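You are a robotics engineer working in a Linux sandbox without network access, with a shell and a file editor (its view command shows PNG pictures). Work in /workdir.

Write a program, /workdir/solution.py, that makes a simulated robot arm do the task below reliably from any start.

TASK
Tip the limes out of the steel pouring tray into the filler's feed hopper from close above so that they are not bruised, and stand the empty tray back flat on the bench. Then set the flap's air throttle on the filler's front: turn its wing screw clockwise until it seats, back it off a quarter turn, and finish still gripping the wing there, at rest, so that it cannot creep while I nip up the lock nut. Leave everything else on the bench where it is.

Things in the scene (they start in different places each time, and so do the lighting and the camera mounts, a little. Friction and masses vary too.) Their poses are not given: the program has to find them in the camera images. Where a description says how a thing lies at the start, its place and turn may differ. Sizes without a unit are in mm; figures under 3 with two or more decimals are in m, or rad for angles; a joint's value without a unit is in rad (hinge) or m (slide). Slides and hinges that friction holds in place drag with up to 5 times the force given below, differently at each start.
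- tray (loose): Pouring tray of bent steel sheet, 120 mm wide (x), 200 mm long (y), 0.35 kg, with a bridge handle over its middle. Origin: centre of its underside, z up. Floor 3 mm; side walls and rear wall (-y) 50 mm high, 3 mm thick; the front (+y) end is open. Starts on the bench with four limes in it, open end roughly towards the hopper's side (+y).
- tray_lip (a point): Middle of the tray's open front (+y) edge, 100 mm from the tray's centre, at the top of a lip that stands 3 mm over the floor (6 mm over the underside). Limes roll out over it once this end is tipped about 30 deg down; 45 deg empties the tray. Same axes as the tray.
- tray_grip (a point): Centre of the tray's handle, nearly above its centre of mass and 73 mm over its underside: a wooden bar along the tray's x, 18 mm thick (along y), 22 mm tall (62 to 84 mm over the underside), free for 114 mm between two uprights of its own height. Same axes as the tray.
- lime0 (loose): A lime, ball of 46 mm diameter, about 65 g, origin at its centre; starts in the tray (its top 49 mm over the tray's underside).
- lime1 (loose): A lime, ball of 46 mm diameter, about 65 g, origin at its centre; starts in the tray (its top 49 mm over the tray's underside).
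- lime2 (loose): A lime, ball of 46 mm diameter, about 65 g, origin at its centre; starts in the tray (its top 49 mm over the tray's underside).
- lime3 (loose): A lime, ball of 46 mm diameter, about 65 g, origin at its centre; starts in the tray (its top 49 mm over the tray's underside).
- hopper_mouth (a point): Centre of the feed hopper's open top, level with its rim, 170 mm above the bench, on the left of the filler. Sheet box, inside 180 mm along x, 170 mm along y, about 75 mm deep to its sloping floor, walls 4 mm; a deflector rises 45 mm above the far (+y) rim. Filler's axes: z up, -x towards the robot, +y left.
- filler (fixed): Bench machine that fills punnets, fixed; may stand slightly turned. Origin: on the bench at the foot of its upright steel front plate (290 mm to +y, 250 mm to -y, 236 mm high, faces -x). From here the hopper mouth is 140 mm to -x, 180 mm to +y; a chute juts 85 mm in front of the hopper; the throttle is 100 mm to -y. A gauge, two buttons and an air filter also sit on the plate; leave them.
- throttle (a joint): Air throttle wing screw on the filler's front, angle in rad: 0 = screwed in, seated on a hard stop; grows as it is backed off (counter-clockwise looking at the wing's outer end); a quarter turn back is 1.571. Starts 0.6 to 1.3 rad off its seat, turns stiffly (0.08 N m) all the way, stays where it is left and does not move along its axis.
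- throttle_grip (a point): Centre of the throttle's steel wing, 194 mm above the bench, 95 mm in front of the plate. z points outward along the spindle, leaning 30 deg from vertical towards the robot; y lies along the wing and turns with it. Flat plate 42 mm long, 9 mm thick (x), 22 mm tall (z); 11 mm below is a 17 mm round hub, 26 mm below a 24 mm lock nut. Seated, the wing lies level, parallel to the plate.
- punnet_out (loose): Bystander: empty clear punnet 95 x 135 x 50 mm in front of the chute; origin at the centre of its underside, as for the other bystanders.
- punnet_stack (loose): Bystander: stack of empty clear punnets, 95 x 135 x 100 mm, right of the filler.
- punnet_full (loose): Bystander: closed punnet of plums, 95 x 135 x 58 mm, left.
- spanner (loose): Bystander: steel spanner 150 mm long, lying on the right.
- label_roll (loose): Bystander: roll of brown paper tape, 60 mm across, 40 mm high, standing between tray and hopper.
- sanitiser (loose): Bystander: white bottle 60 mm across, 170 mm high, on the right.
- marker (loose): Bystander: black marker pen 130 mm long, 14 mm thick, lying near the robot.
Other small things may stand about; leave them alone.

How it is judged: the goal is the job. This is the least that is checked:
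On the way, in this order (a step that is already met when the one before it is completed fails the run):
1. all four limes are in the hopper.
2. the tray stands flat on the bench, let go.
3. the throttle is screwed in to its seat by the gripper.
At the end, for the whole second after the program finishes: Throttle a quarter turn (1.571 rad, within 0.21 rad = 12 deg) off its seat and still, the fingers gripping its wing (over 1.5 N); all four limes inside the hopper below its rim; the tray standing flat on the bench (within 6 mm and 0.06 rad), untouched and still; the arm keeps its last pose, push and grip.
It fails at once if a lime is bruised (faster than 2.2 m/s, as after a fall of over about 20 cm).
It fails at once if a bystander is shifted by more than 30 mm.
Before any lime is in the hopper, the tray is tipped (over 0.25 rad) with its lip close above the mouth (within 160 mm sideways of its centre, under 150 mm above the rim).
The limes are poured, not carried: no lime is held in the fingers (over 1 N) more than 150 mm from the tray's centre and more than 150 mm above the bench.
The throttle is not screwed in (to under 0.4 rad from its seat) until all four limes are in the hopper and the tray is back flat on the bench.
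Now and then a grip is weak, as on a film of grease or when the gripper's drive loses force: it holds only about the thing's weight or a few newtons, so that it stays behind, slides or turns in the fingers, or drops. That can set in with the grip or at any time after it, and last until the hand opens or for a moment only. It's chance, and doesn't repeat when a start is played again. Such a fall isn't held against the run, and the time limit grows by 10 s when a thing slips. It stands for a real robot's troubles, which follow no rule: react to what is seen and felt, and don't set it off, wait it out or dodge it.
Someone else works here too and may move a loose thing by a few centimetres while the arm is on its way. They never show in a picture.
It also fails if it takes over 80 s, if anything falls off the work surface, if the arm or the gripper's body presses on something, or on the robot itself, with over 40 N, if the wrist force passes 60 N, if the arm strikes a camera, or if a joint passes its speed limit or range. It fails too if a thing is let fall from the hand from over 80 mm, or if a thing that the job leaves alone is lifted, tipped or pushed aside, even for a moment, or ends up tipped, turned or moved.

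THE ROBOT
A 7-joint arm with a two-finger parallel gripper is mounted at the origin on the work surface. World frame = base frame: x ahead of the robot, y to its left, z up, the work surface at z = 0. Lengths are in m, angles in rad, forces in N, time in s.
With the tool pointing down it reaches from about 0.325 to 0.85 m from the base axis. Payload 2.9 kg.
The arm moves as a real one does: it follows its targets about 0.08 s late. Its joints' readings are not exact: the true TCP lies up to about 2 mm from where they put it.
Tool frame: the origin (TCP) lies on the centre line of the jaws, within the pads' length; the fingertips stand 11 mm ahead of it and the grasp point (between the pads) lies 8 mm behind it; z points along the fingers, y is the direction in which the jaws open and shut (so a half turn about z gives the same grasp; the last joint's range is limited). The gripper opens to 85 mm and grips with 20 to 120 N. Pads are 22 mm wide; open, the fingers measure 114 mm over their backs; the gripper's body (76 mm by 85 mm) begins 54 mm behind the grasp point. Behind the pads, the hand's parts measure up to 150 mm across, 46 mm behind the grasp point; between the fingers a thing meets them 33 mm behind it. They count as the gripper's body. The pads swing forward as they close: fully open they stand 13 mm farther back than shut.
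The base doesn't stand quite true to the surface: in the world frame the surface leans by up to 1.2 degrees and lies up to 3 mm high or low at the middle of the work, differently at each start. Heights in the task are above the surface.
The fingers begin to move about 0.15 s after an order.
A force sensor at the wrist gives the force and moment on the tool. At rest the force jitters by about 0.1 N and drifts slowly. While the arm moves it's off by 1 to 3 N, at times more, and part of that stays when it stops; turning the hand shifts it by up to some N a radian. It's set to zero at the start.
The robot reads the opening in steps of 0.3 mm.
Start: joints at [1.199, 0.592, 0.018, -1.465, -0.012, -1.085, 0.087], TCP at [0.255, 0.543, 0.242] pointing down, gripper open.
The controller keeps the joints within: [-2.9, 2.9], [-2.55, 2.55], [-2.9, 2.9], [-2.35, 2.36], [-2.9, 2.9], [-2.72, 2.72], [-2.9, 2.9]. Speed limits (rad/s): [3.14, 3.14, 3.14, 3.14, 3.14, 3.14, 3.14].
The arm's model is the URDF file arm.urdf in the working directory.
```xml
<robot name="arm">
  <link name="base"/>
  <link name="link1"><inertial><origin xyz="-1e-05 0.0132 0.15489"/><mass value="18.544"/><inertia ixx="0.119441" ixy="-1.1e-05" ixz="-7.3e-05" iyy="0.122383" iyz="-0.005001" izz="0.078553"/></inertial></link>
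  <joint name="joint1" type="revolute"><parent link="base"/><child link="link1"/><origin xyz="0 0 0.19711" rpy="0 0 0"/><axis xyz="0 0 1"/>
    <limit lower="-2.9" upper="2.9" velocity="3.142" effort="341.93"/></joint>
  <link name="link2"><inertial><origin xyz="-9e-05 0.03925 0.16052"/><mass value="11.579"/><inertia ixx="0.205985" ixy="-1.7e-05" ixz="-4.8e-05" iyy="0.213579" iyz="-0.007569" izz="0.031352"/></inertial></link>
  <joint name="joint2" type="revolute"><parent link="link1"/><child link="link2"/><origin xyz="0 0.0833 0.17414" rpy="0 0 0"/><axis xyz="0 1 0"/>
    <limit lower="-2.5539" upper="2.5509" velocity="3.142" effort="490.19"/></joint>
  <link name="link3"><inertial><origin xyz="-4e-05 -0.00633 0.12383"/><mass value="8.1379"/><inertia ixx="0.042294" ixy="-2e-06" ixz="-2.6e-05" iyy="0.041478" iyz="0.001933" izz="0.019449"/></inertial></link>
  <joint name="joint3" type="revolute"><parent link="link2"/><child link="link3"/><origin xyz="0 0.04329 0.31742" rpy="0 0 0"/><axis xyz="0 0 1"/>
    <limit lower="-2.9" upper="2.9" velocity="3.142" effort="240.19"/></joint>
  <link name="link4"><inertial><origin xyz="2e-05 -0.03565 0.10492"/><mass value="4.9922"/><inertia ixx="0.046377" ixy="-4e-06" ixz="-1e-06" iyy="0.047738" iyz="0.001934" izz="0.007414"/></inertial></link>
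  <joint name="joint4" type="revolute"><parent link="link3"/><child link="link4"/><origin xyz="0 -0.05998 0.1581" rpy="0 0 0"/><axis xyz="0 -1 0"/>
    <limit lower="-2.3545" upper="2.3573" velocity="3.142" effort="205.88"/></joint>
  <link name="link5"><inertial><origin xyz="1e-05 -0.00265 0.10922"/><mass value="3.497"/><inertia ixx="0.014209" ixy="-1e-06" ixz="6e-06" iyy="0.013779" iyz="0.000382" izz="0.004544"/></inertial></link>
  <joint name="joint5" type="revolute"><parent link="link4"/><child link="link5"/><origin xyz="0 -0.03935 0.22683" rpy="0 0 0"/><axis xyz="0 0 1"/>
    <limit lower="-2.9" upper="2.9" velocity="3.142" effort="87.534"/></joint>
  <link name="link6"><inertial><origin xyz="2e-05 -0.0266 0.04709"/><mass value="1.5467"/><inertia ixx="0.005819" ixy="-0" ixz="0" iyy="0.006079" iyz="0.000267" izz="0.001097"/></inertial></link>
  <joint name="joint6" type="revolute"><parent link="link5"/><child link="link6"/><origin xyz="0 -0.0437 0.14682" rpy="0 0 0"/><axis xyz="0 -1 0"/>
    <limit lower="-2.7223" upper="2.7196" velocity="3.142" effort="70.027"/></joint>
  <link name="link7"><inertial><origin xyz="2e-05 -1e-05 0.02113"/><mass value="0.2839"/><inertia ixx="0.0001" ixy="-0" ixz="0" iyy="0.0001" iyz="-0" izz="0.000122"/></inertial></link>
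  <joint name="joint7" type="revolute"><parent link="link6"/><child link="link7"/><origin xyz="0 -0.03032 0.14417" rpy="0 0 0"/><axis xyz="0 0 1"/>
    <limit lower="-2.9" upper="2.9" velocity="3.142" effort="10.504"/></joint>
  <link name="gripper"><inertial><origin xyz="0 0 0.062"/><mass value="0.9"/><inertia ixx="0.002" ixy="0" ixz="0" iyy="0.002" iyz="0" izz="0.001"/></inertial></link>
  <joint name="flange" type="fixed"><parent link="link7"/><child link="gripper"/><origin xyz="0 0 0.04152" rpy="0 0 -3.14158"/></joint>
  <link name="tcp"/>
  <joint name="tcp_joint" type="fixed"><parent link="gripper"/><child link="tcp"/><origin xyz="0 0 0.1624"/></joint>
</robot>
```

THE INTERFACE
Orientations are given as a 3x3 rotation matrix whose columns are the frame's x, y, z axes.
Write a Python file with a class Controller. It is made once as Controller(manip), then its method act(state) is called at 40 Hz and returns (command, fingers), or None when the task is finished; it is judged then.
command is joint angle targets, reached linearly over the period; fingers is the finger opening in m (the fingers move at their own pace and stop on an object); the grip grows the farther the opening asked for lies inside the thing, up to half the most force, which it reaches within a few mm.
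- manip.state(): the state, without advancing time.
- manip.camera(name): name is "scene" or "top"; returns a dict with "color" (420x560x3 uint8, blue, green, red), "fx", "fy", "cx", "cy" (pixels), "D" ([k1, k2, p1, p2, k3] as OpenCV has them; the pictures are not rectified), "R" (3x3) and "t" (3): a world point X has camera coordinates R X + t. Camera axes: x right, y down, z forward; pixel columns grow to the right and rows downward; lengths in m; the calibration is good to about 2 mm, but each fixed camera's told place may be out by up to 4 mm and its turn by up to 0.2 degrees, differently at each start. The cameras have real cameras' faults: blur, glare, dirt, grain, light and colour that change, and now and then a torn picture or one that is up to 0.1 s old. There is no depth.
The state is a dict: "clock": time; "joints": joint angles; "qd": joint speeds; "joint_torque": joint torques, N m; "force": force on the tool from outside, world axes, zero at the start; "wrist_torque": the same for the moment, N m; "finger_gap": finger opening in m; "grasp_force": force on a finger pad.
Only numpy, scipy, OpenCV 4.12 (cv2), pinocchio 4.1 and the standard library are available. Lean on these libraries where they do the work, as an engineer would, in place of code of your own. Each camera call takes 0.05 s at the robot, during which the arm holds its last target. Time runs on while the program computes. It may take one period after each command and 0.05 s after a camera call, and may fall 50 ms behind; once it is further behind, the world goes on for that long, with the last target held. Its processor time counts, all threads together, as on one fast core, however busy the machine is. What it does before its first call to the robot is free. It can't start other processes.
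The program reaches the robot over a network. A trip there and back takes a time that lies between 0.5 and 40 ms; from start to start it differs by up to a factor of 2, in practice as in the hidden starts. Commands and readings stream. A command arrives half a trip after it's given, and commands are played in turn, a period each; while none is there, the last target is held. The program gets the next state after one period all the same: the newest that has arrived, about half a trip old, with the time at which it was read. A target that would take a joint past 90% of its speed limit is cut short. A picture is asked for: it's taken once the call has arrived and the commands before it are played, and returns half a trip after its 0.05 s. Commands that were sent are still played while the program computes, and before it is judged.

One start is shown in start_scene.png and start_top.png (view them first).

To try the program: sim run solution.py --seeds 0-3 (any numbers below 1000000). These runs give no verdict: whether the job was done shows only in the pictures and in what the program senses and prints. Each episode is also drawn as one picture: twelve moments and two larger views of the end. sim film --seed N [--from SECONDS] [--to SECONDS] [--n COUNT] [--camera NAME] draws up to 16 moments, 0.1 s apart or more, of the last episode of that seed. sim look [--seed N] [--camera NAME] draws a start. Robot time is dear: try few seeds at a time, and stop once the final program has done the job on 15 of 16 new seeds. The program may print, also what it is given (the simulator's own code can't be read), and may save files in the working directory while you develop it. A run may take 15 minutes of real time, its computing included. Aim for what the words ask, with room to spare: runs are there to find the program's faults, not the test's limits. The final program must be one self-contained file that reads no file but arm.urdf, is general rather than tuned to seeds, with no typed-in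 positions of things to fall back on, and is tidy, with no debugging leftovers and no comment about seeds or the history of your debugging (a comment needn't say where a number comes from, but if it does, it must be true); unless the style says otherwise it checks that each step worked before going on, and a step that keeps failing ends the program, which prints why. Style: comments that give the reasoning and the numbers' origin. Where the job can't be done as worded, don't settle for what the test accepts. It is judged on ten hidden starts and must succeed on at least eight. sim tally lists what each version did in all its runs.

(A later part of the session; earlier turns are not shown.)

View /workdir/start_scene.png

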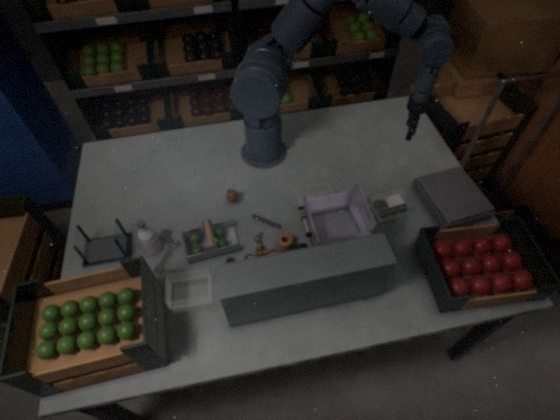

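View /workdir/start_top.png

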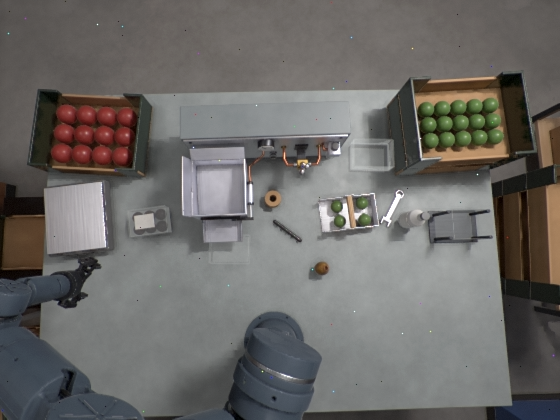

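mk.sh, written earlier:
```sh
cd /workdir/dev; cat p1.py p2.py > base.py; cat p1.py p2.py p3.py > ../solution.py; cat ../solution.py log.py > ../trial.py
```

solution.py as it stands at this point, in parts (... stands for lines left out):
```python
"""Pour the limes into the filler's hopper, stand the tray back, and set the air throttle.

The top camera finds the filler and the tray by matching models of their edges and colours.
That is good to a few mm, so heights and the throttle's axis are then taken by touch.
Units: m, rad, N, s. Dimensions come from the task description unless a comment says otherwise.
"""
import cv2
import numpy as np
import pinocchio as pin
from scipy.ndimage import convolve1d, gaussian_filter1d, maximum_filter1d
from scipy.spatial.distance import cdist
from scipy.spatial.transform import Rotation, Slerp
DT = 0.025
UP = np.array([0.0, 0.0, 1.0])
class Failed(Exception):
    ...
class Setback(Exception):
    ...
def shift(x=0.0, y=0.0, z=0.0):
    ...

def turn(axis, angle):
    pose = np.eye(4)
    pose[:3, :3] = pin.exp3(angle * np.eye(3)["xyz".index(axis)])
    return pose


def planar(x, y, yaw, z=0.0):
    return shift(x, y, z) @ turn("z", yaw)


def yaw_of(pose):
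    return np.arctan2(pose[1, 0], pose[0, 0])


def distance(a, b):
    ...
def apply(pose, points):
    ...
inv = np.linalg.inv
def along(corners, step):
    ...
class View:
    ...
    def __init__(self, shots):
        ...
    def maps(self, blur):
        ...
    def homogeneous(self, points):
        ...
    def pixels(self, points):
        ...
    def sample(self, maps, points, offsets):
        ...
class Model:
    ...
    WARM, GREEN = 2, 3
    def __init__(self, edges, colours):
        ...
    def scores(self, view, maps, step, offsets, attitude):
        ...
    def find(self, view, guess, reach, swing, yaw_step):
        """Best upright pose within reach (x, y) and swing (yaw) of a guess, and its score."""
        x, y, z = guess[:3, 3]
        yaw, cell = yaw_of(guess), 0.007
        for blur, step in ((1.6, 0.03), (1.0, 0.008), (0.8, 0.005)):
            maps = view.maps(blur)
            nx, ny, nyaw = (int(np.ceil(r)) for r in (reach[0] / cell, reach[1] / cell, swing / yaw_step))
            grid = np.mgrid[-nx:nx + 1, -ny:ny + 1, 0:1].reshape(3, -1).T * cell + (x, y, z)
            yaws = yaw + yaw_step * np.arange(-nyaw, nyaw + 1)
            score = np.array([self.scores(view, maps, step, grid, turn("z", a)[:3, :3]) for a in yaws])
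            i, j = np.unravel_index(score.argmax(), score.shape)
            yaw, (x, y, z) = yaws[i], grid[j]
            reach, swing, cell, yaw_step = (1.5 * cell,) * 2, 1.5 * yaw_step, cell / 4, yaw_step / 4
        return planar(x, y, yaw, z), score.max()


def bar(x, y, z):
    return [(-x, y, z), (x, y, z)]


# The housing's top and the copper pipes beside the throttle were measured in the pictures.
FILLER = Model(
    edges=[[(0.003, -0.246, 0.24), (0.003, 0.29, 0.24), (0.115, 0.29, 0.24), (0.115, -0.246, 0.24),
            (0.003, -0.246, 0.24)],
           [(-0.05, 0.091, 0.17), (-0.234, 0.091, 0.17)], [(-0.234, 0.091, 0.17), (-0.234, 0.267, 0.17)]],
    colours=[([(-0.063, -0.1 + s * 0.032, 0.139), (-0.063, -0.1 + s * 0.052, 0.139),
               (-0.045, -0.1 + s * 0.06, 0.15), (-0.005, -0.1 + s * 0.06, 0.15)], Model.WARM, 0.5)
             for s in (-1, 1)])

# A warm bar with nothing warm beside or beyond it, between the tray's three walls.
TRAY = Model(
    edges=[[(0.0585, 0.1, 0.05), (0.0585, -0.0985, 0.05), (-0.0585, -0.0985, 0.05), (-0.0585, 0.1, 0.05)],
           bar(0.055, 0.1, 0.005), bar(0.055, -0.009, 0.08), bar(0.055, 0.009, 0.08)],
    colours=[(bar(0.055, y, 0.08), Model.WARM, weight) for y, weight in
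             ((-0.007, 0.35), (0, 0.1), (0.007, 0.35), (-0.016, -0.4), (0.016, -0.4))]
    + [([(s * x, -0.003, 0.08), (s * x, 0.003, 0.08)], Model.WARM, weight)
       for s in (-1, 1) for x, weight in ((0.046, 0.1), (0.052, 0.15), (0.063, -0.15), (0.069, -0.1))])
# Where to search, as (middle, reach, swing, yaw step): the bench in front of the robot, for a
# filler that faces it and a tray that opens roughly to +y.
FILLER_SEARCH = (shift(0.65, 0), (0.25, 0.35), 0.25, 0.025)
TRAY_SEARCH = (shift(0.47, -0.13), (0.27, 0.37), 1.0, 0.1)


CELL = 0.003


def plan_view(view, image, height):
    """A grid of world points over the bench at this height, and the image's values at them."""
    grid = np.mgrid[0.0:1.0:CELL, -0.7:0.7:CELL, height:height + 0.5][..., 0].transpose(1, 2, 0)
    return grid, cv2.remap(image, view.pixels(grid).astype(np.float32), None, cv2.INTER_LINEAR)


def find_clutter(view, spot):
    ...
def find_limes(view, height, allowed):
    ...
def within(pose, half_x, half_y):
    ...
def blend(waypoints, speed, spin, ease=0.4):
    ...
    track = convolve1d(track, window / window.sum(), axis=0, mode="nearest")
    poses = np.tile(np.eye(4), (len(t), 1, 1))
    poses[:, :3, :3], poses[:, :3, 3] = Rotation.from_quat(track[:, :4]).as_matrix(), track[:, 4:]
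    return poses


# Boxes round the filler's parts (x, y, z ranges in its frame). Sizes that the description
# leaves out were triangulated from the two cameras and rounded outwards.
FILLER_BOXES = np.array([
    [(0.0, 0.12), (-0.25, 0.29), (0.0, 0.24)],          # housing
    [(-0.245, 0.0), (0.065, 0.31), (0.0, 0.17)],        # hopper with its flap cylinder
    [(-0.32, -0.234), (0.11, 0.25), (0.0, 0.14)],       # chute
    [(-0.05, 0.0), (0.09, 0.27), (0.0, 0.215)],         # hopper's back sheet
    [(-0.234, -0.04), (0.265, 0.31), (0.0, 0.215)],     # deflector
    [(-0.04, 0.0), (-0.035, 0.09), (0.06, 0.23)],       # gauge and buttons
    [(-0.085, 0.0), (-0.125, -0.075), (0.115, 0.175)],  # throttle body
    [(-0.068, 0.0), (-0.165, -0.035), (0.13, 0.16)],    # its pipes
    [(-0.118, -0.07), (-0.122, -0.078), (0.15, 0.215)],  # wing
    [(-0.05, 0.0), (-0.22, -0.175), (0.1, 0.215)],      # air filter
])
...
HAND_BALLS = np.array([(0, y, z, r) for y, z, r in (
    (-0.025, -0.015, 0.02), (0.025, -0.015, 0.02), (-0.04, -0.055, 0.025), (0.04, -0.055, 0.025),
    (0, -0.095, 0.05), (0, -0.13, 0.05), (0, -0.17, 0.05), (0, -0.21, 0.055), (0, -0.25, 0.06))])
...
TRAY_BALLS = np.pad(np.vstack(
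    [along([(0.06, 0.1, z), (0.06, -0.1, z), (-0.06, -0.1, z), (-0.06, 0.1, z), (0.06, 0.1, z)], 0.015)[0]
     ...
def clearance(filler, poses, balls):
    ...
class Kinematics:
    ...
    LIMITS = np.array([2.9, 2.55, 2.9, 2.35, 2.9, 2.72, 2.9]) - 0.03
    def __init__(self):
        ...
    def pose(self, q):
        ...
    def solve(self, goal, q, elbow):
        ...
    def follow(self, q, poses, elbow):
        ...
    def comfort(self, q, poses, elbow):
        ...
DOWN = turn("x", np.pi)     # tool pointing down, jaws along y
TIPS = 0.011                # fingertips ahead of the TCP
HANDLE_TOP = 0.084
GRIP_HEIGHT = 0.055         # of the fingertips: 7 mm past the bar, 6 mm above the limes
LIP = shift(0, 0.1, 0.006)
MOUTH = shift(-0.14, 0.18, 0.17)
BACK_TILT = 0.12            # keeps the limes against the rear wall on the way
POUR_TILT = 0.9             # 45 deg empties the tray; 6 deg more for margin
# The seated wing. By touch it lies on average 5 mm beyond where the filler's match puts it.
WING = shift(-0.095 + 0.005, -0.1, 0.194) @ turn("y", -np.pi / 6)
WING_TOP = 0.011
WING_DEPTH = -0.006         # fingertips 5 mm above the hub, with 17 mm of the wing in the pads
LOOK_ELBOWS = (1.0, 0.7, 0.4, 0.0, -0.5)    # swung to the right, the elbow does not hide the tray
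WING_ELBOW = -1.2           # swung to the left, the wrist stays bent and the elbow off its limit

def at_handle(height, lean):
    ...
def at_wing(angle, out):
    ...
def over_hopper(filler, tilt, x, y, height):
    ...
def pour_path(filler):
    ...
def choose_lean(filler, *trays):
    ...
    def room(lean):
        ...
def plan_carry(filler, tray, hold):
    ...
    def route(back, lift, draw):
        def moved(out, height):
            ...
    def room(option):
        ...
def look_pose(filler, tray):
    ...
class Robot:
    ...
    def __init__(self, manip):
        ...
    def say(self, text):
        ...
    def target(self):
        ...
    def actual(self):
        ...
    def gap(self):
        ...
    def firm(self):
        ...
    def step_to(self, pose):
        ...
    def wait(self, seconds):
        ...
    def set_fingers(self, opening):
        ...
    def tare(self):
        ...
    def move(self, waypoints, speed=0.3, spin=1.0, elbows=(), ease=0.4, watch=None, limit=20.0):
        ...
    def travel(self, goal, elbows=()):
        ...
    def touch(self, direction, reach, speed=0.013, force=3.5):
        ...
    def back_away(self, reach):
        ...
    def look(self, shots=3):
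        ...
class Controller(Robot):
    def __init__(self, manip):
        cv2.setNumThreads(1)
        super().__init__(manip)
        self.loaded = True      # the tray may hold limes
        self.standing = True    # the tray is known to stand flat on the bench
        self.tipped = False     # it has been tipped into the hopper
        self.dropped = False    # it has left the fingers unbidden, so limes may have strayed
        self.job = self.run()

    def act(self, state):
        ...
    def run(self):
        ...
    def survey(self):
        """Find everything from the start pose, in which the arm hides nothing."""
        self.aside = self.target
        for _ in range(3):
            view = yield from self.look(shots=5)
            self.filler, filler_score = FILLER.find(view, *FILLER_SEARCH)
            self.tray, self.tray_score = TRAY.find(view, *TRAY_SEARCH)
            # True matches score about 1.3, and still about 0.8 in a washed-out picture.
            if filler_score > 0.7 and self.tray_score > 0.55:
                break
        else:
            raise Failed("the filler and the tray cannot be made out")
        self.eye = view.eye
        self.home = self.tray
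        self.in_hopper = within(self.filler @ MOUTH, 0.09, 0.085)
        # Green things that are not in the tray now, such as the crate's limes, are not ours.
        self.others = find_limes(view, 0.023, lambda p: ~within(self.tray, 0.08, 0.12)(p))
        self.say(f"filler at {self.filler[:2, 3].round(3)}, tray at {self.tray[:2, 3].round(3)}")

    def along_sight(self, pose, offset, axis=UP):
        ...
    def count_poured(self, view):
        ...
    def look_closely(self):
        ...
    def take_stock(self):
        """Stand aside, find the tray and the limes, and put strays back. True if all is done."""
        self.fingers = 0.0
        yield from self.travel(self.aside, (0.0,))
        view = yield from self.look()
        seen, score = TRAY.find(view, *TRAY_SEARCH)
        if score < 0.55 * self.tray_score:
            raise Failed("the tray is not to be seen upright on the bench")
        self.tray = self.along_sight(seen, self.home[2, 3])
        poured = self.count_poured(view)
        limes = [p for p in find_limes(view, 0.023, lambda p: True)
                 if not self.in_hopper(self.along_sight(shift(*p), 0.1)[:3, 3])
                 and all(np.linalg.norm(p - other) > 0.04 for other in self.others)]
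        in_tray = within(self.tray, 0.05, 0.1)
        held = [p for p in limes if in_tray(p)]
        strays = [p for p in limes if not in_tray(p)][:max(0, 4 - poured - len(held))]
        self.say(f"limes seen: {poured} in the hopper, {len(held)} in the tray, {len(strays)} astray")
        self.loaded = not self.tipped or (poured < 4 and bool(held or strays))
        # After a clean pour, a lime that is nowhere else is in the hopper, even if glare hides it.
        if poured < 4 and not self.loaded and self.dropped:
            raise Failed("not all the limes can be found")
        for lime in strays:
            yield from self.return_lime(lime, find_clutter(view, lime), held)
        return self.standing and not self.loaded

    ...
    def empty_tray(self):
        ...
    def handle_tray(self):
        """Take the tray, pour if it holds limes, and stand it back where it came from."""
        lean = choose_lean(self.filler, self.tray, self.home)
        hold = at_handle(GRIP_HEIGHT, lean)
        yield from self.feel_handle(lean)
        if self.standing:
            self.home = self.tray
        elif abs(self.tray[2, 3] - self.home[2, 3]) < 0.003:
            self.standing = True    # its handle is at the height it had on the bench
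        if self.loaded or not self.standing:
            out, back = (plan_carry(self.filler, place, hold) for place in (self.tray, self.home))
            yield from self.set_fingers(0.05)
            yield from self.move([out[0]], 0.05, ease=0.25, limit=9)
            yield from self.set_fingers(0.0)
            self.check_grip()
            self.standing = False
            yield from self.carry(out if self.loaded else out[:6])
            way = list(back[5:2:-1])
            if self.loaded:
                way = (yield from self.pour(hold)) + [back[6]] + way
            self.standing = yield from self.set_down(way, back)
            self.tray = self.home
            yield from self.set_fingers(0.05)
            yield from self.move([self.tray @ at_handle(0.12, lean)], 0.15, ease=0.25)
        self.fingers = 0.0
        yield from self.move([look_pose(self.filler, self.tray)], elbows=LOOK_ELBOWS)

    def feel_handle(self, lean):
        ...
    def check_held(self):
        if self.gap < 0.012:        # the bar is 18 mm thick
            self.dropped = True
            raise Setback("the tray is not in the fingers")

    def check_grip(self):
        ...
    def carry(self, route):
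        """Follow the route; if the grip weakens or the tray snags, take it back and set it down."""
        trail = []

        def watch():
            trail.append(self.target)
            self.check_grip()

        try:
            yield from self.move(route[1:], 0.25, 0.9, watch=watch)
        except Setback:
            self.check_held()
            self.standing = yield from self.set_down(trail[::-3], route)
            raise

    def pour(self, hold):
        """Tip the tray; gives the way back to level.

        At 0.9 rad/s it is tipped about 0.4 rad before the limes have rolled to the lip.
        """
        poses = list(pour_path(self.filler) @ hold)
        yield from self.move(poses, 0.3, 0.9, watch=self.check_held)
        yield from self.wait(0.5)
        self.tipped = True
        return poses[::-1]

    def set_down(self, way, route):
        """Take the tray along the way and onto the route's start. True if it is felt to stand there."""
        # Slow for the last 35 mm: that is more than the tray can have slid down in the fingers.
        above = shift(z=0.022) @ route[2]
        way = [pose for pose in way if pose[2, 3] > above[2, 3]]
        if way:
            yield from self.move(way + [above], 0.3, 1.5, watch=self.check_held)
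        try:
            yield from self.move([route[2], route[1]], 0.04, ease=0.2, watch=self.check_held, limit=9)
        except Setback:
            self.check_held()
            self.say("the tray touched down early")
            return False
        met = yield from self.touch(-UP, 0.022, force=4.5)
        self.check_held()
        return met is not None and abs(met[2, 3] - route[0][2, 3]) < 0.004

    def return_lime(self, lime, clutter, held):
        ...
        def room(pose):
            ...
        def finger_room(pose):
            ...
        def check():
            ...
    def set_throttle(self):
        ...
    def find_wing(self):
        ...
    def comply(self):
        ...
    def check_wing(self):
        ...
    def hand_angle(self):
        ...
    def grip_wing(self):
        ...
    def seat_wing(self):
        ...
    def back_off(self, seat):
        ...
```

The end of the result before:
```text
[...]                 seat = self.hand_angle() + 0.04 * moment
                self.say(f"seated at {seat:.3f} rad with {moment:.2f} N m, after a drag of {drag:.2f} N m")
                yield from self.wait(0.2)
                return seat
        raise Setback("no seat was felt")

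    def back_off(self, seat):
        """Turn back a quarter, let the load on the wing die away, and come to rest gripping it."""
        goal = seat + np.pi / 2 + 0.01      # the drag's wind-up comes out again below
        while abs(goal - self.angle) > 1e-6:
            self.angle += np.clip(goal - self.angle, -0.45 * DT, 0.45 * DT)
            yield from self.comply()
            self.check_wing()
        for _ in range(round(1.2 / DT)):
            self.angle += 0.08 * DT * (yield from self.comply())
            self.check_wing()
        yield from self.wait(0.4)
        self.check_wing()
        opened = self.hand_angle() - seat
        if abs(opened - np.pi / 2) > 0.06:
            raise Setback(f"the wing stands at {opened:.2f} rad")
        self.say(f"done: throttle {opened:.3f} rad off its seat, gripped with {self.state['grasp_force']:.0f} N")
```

```bash
cd /workdir; python3 - <<'E'
def sub(f,*pairs):
    s=open(f).read()
    for a,b in pairs:
        assert a in s,a
        s=s.replace(a,b)
    open(f,'w').write(s)
sub('dev/p1.py',("# Where to search, as","\n# Where to search, as"),("TRAY_SEARCH = (shift(0.47, -0.13), (0.27, 0.37), 1.0, 0.1)\n","TRAY_SEARCH = (shift(0.47, -0.13), (0.27, 0.37), 1.0, 0.1)\nCELL = 0.003    # of a plan view; about one pixel\n"),
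 ('''def planar(x, y, yaw, z=0.0):
    return shift(x, y, z) @ turn("z", yaw)
''','''def planar(x, y, yaw, z=0.0):
    return shift(x, y, z) @ turn("z", yaw)
'''),("good to a few mm, so","good to 5 or 10 mm, so"),
 ('''        """Best upright pose within reach (x, y) and swing (yaw) of a guess, and its score."""''','''        """Best upright pose within reach (x, y) and swing (yaw) of a guess, and its score.

        Three grid searches, each four times as fine as the one before.
        """'''))
sub('dev/p2.py',("CELL = 0.003\n\n\n",""),("were triangulated from the two cameras and rounded outwards","were estimated from the two cameras' pictures"),
 ("By touch it lies on average 5 mm beyond","By touch it lies on average about 5 mm beyond"))
sub('dev/p3.py',("        self.dropped = False    # it has left the fingers unbidden, so limes may have strayed","        self.spilt = False      # it has slipped with limes in it, which may have strayed"),
 ("            self.dropped = True\n","            self.spilt |= self.loaded\n"),
 ("        except Setback:\n            self.check_held()\n            self.standing =","        except Setback:\n            self.spilt |= self.loaded\n            self.check_held()\n            self.standing ="),
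 ("        self.tipped = True\n","        self.tipped, self.loaded = True, False\n"),
 ('''        # After a clean pour, a lime that is nowhere else is in the hopper, even if glare hides it.
        if poured < 4 and not self.loaded and self.dropped:
''','''        self.spilt &= poured + len(held) + len(strays) < 4
        # Unless some were spilt, a lime that is nowhere else is in the hopper, hidden by glare.
        if self.spilt and not self.loaded:
'''),
 ("        self.in_hopper = within","        self.in_hopper = within"),
 ("        self.home = self.tray\n        self.in_hopper","        self.home = self.tray      # the one place known to be clear for standing it back\n        self.in_hopper"))
E
sh dev/mk.sh; grep -n dropped solution.py; python3 -m pyflakes solution.py 2>&1 | head; awk 'length>112' solution.py; wc -l solution.py; md5sum solution.py; sim run solution.py --seeds 100-107
```

```text
        attitudes = [turn("z", yaw) for yaw in sorted(np.arange(-6, 6) * np.pi / 12, key=abs)] + [turn("y", -0.45)]
        self.say(f"done: throttle {opened:.3f} rad off its seat, gripped with {self.state['grasp_force']:.0f} N")
924 solution.py
511a59c9a7d59cf6a1e34058ef26f0b7  solution.py
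seed 100: ran (40.84 s, 1.57 s of it while the program computed)
  peaks (forces smoothed over 0.04 s; joint_speed as a share of its limit): {'wrist_N': 22.22, 'joint_speed': 0.61}
  printed:
      0.1 s  filler at [0.649 0.041], tray at [ 0.519 -0.175]
     21.6 s  the limes are poured and the tray is back on the bench
     34.1 s  seated at -0.012 rad with 0.59 N m, after a drag of 0.22 N m
     39.5 s  done: throttle 1.561 rad off its seat, gripped with 59 N
seed 101: ran (39.68 s, 1.09 s of it while the program computed)
  peaks (forces smoothed over 0.04 s; joint_speed as a share of its limit): {'wrist_N': 15.09, 'joint_speed': 0.64}
  printed:
      0.1 s  filler at [0.664 0.028], tray at [ 0.462 -0.205]
     21.1 s  the limes are poured and the tray is back on the bench
     33.0 s  seated at 0.026 rad with 0.68 N m, after a drag of 0.27 N m
     38.4 s  done: throttle 1.569 rad off its seat, gripped with 58 N
seed 102: ran (44.98 s, 1.77 s of it while the program computed)
  peaks (forces smoothed over 0.04 s; joint_speed as a share of its limit): {'wrist_N': 17.7, 'joint_speed': 0.61}
  printed:
      0.1 s  filler at [ 0.663 -0.   ], tray at [ 0.499 -0.186]
     24.8 s  limes seen: 3 in the hopper, 0 in the tray, 0 astray
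     24.8 s  the limes are poured and the tray is back on the bench
     38.2 s  seated at -0.004 rad with 0.64 N m, after a drag of 0.25 N m
     43.7 s  done: throttle 1.579 rad off its seat, gripped with 59 N
seed 103: ran (27.48 s, 2.49 s of it while the program computed)
  peaks (forces smoothed over 0.04 s; joint_speed as a share of its limit): {'wrist_N': 17.03, 'joint_speed': 0.64}
  printed:
      0.1 s  filler at [ 0.638 -0.012], tray at [ 0.45  -0.198]
     25.0 s  limes seen: 3 in the hopper, 0 in the tray, 1 astray
     25.0 s  stopped: a spilt lime lies where the hand cannot fetch it
seed 104: ran (42.75 s, 1.49 s of it while the program computed)
  peaks (forces smoothed over 0.04 s; joint_speed as a share of its limit): {'wrist_N': 19.45, 'joint_speed': 0.64}
  printed:
      0.1 s  filler at [0.634 0.043], tray at [ 0.488 -0.089]
     23.6 s  the limes are poured and the tray is back on the bench
     36.0 s  seated at 0.024 rad with 0.81 N m, after a drag of 0.40 N m
     41.4 s  done: throttle 1.570 rad off its seat, gripped with 59 N
seed 105: ran (40.77 s, 1.43 s of it while the program computed)
  peaks (forces smoothed over 0.04 s; joint_speed as a share of its limit): {'wrist_N': 14.55, 'joint_speed': 0.64}
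  printed:
      0.1 s  filler at [0.629 0.052], tray at [ 0.496 -0.212]
     22.2 s  the limes are poured and the tray is back on the bench
     34.0 s  seated at 0.028 rad with 0.74 N m, after a drag of 0.35 N m
     39.5 s  done: throttle 1.565 rad off its seat, gripped with 58 N
seed 106: ran (41.67 s, 1.65 s of it while the program computed)
  peaks (forces smoothed over 0.04 s; joint_speed as a share of its limit): {'wrist_N': 21.0, 'joint_speed': 0.64}
  printed:
      0.1 s  filler at [0.663 0.057], tray at [ 0.435 -0.237]
     22.5 s  the limes are poured and the tray is back on the bench
     34.9 s  seated at -0.022 rad with 0.74 N m, after a drag of 0.34 N m
     40.4 s  done: throttle 1.553 rad off its seat, gripped with 59 N
seed 107: ran (54.71 s, 2.47 s of it while the program computed)
  peaks (forces smoothed over 0.04 s; joint_speed as a share of its limit): {'wrist_N': 23.97, 'joint_speed': 0.64}
  printed:
      0.1 s  filler at [0.608 0.01 ], tray at [ 0.437 -0.279]
     25.4 s  limes seen: 4 in the hopper, 0 in the tray, 0 astray
     35.9 s  the limes are poured and the tray is back on the bench
     48.0 s  seated at 0.025 rad with 0.73 N m, after a drag of 0.31 N m
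     53.4 s  done: throttle 1.560 rad off its seat, gripped with 59 N
seed 100 drawn, picture: /workdir/pics/film_41_100.png
seed 101 drawn, picture: /workdir/pics/film_41_101.png
seed 102 drawn, picture: /workdir/pics/film_41_102.png
seed 103 drawn, picture: /workdir/pics/film_41_103.png
seed 104 drawn, picture: /workdir/pics/film_41_104.png
seed 105 drawn, picture: /workdir/pics/film_41_105.png
seed 106 drawn, picture: /workdir/pics/film_41_106.png
seed 107 drawn, picture: /workdir/pics/film_41_107.png
8 run
```

View /workdir/pics/film_41_103.png

View /workdir/pics/film_41_102.png

View /workdir/pics/film_41_107.png

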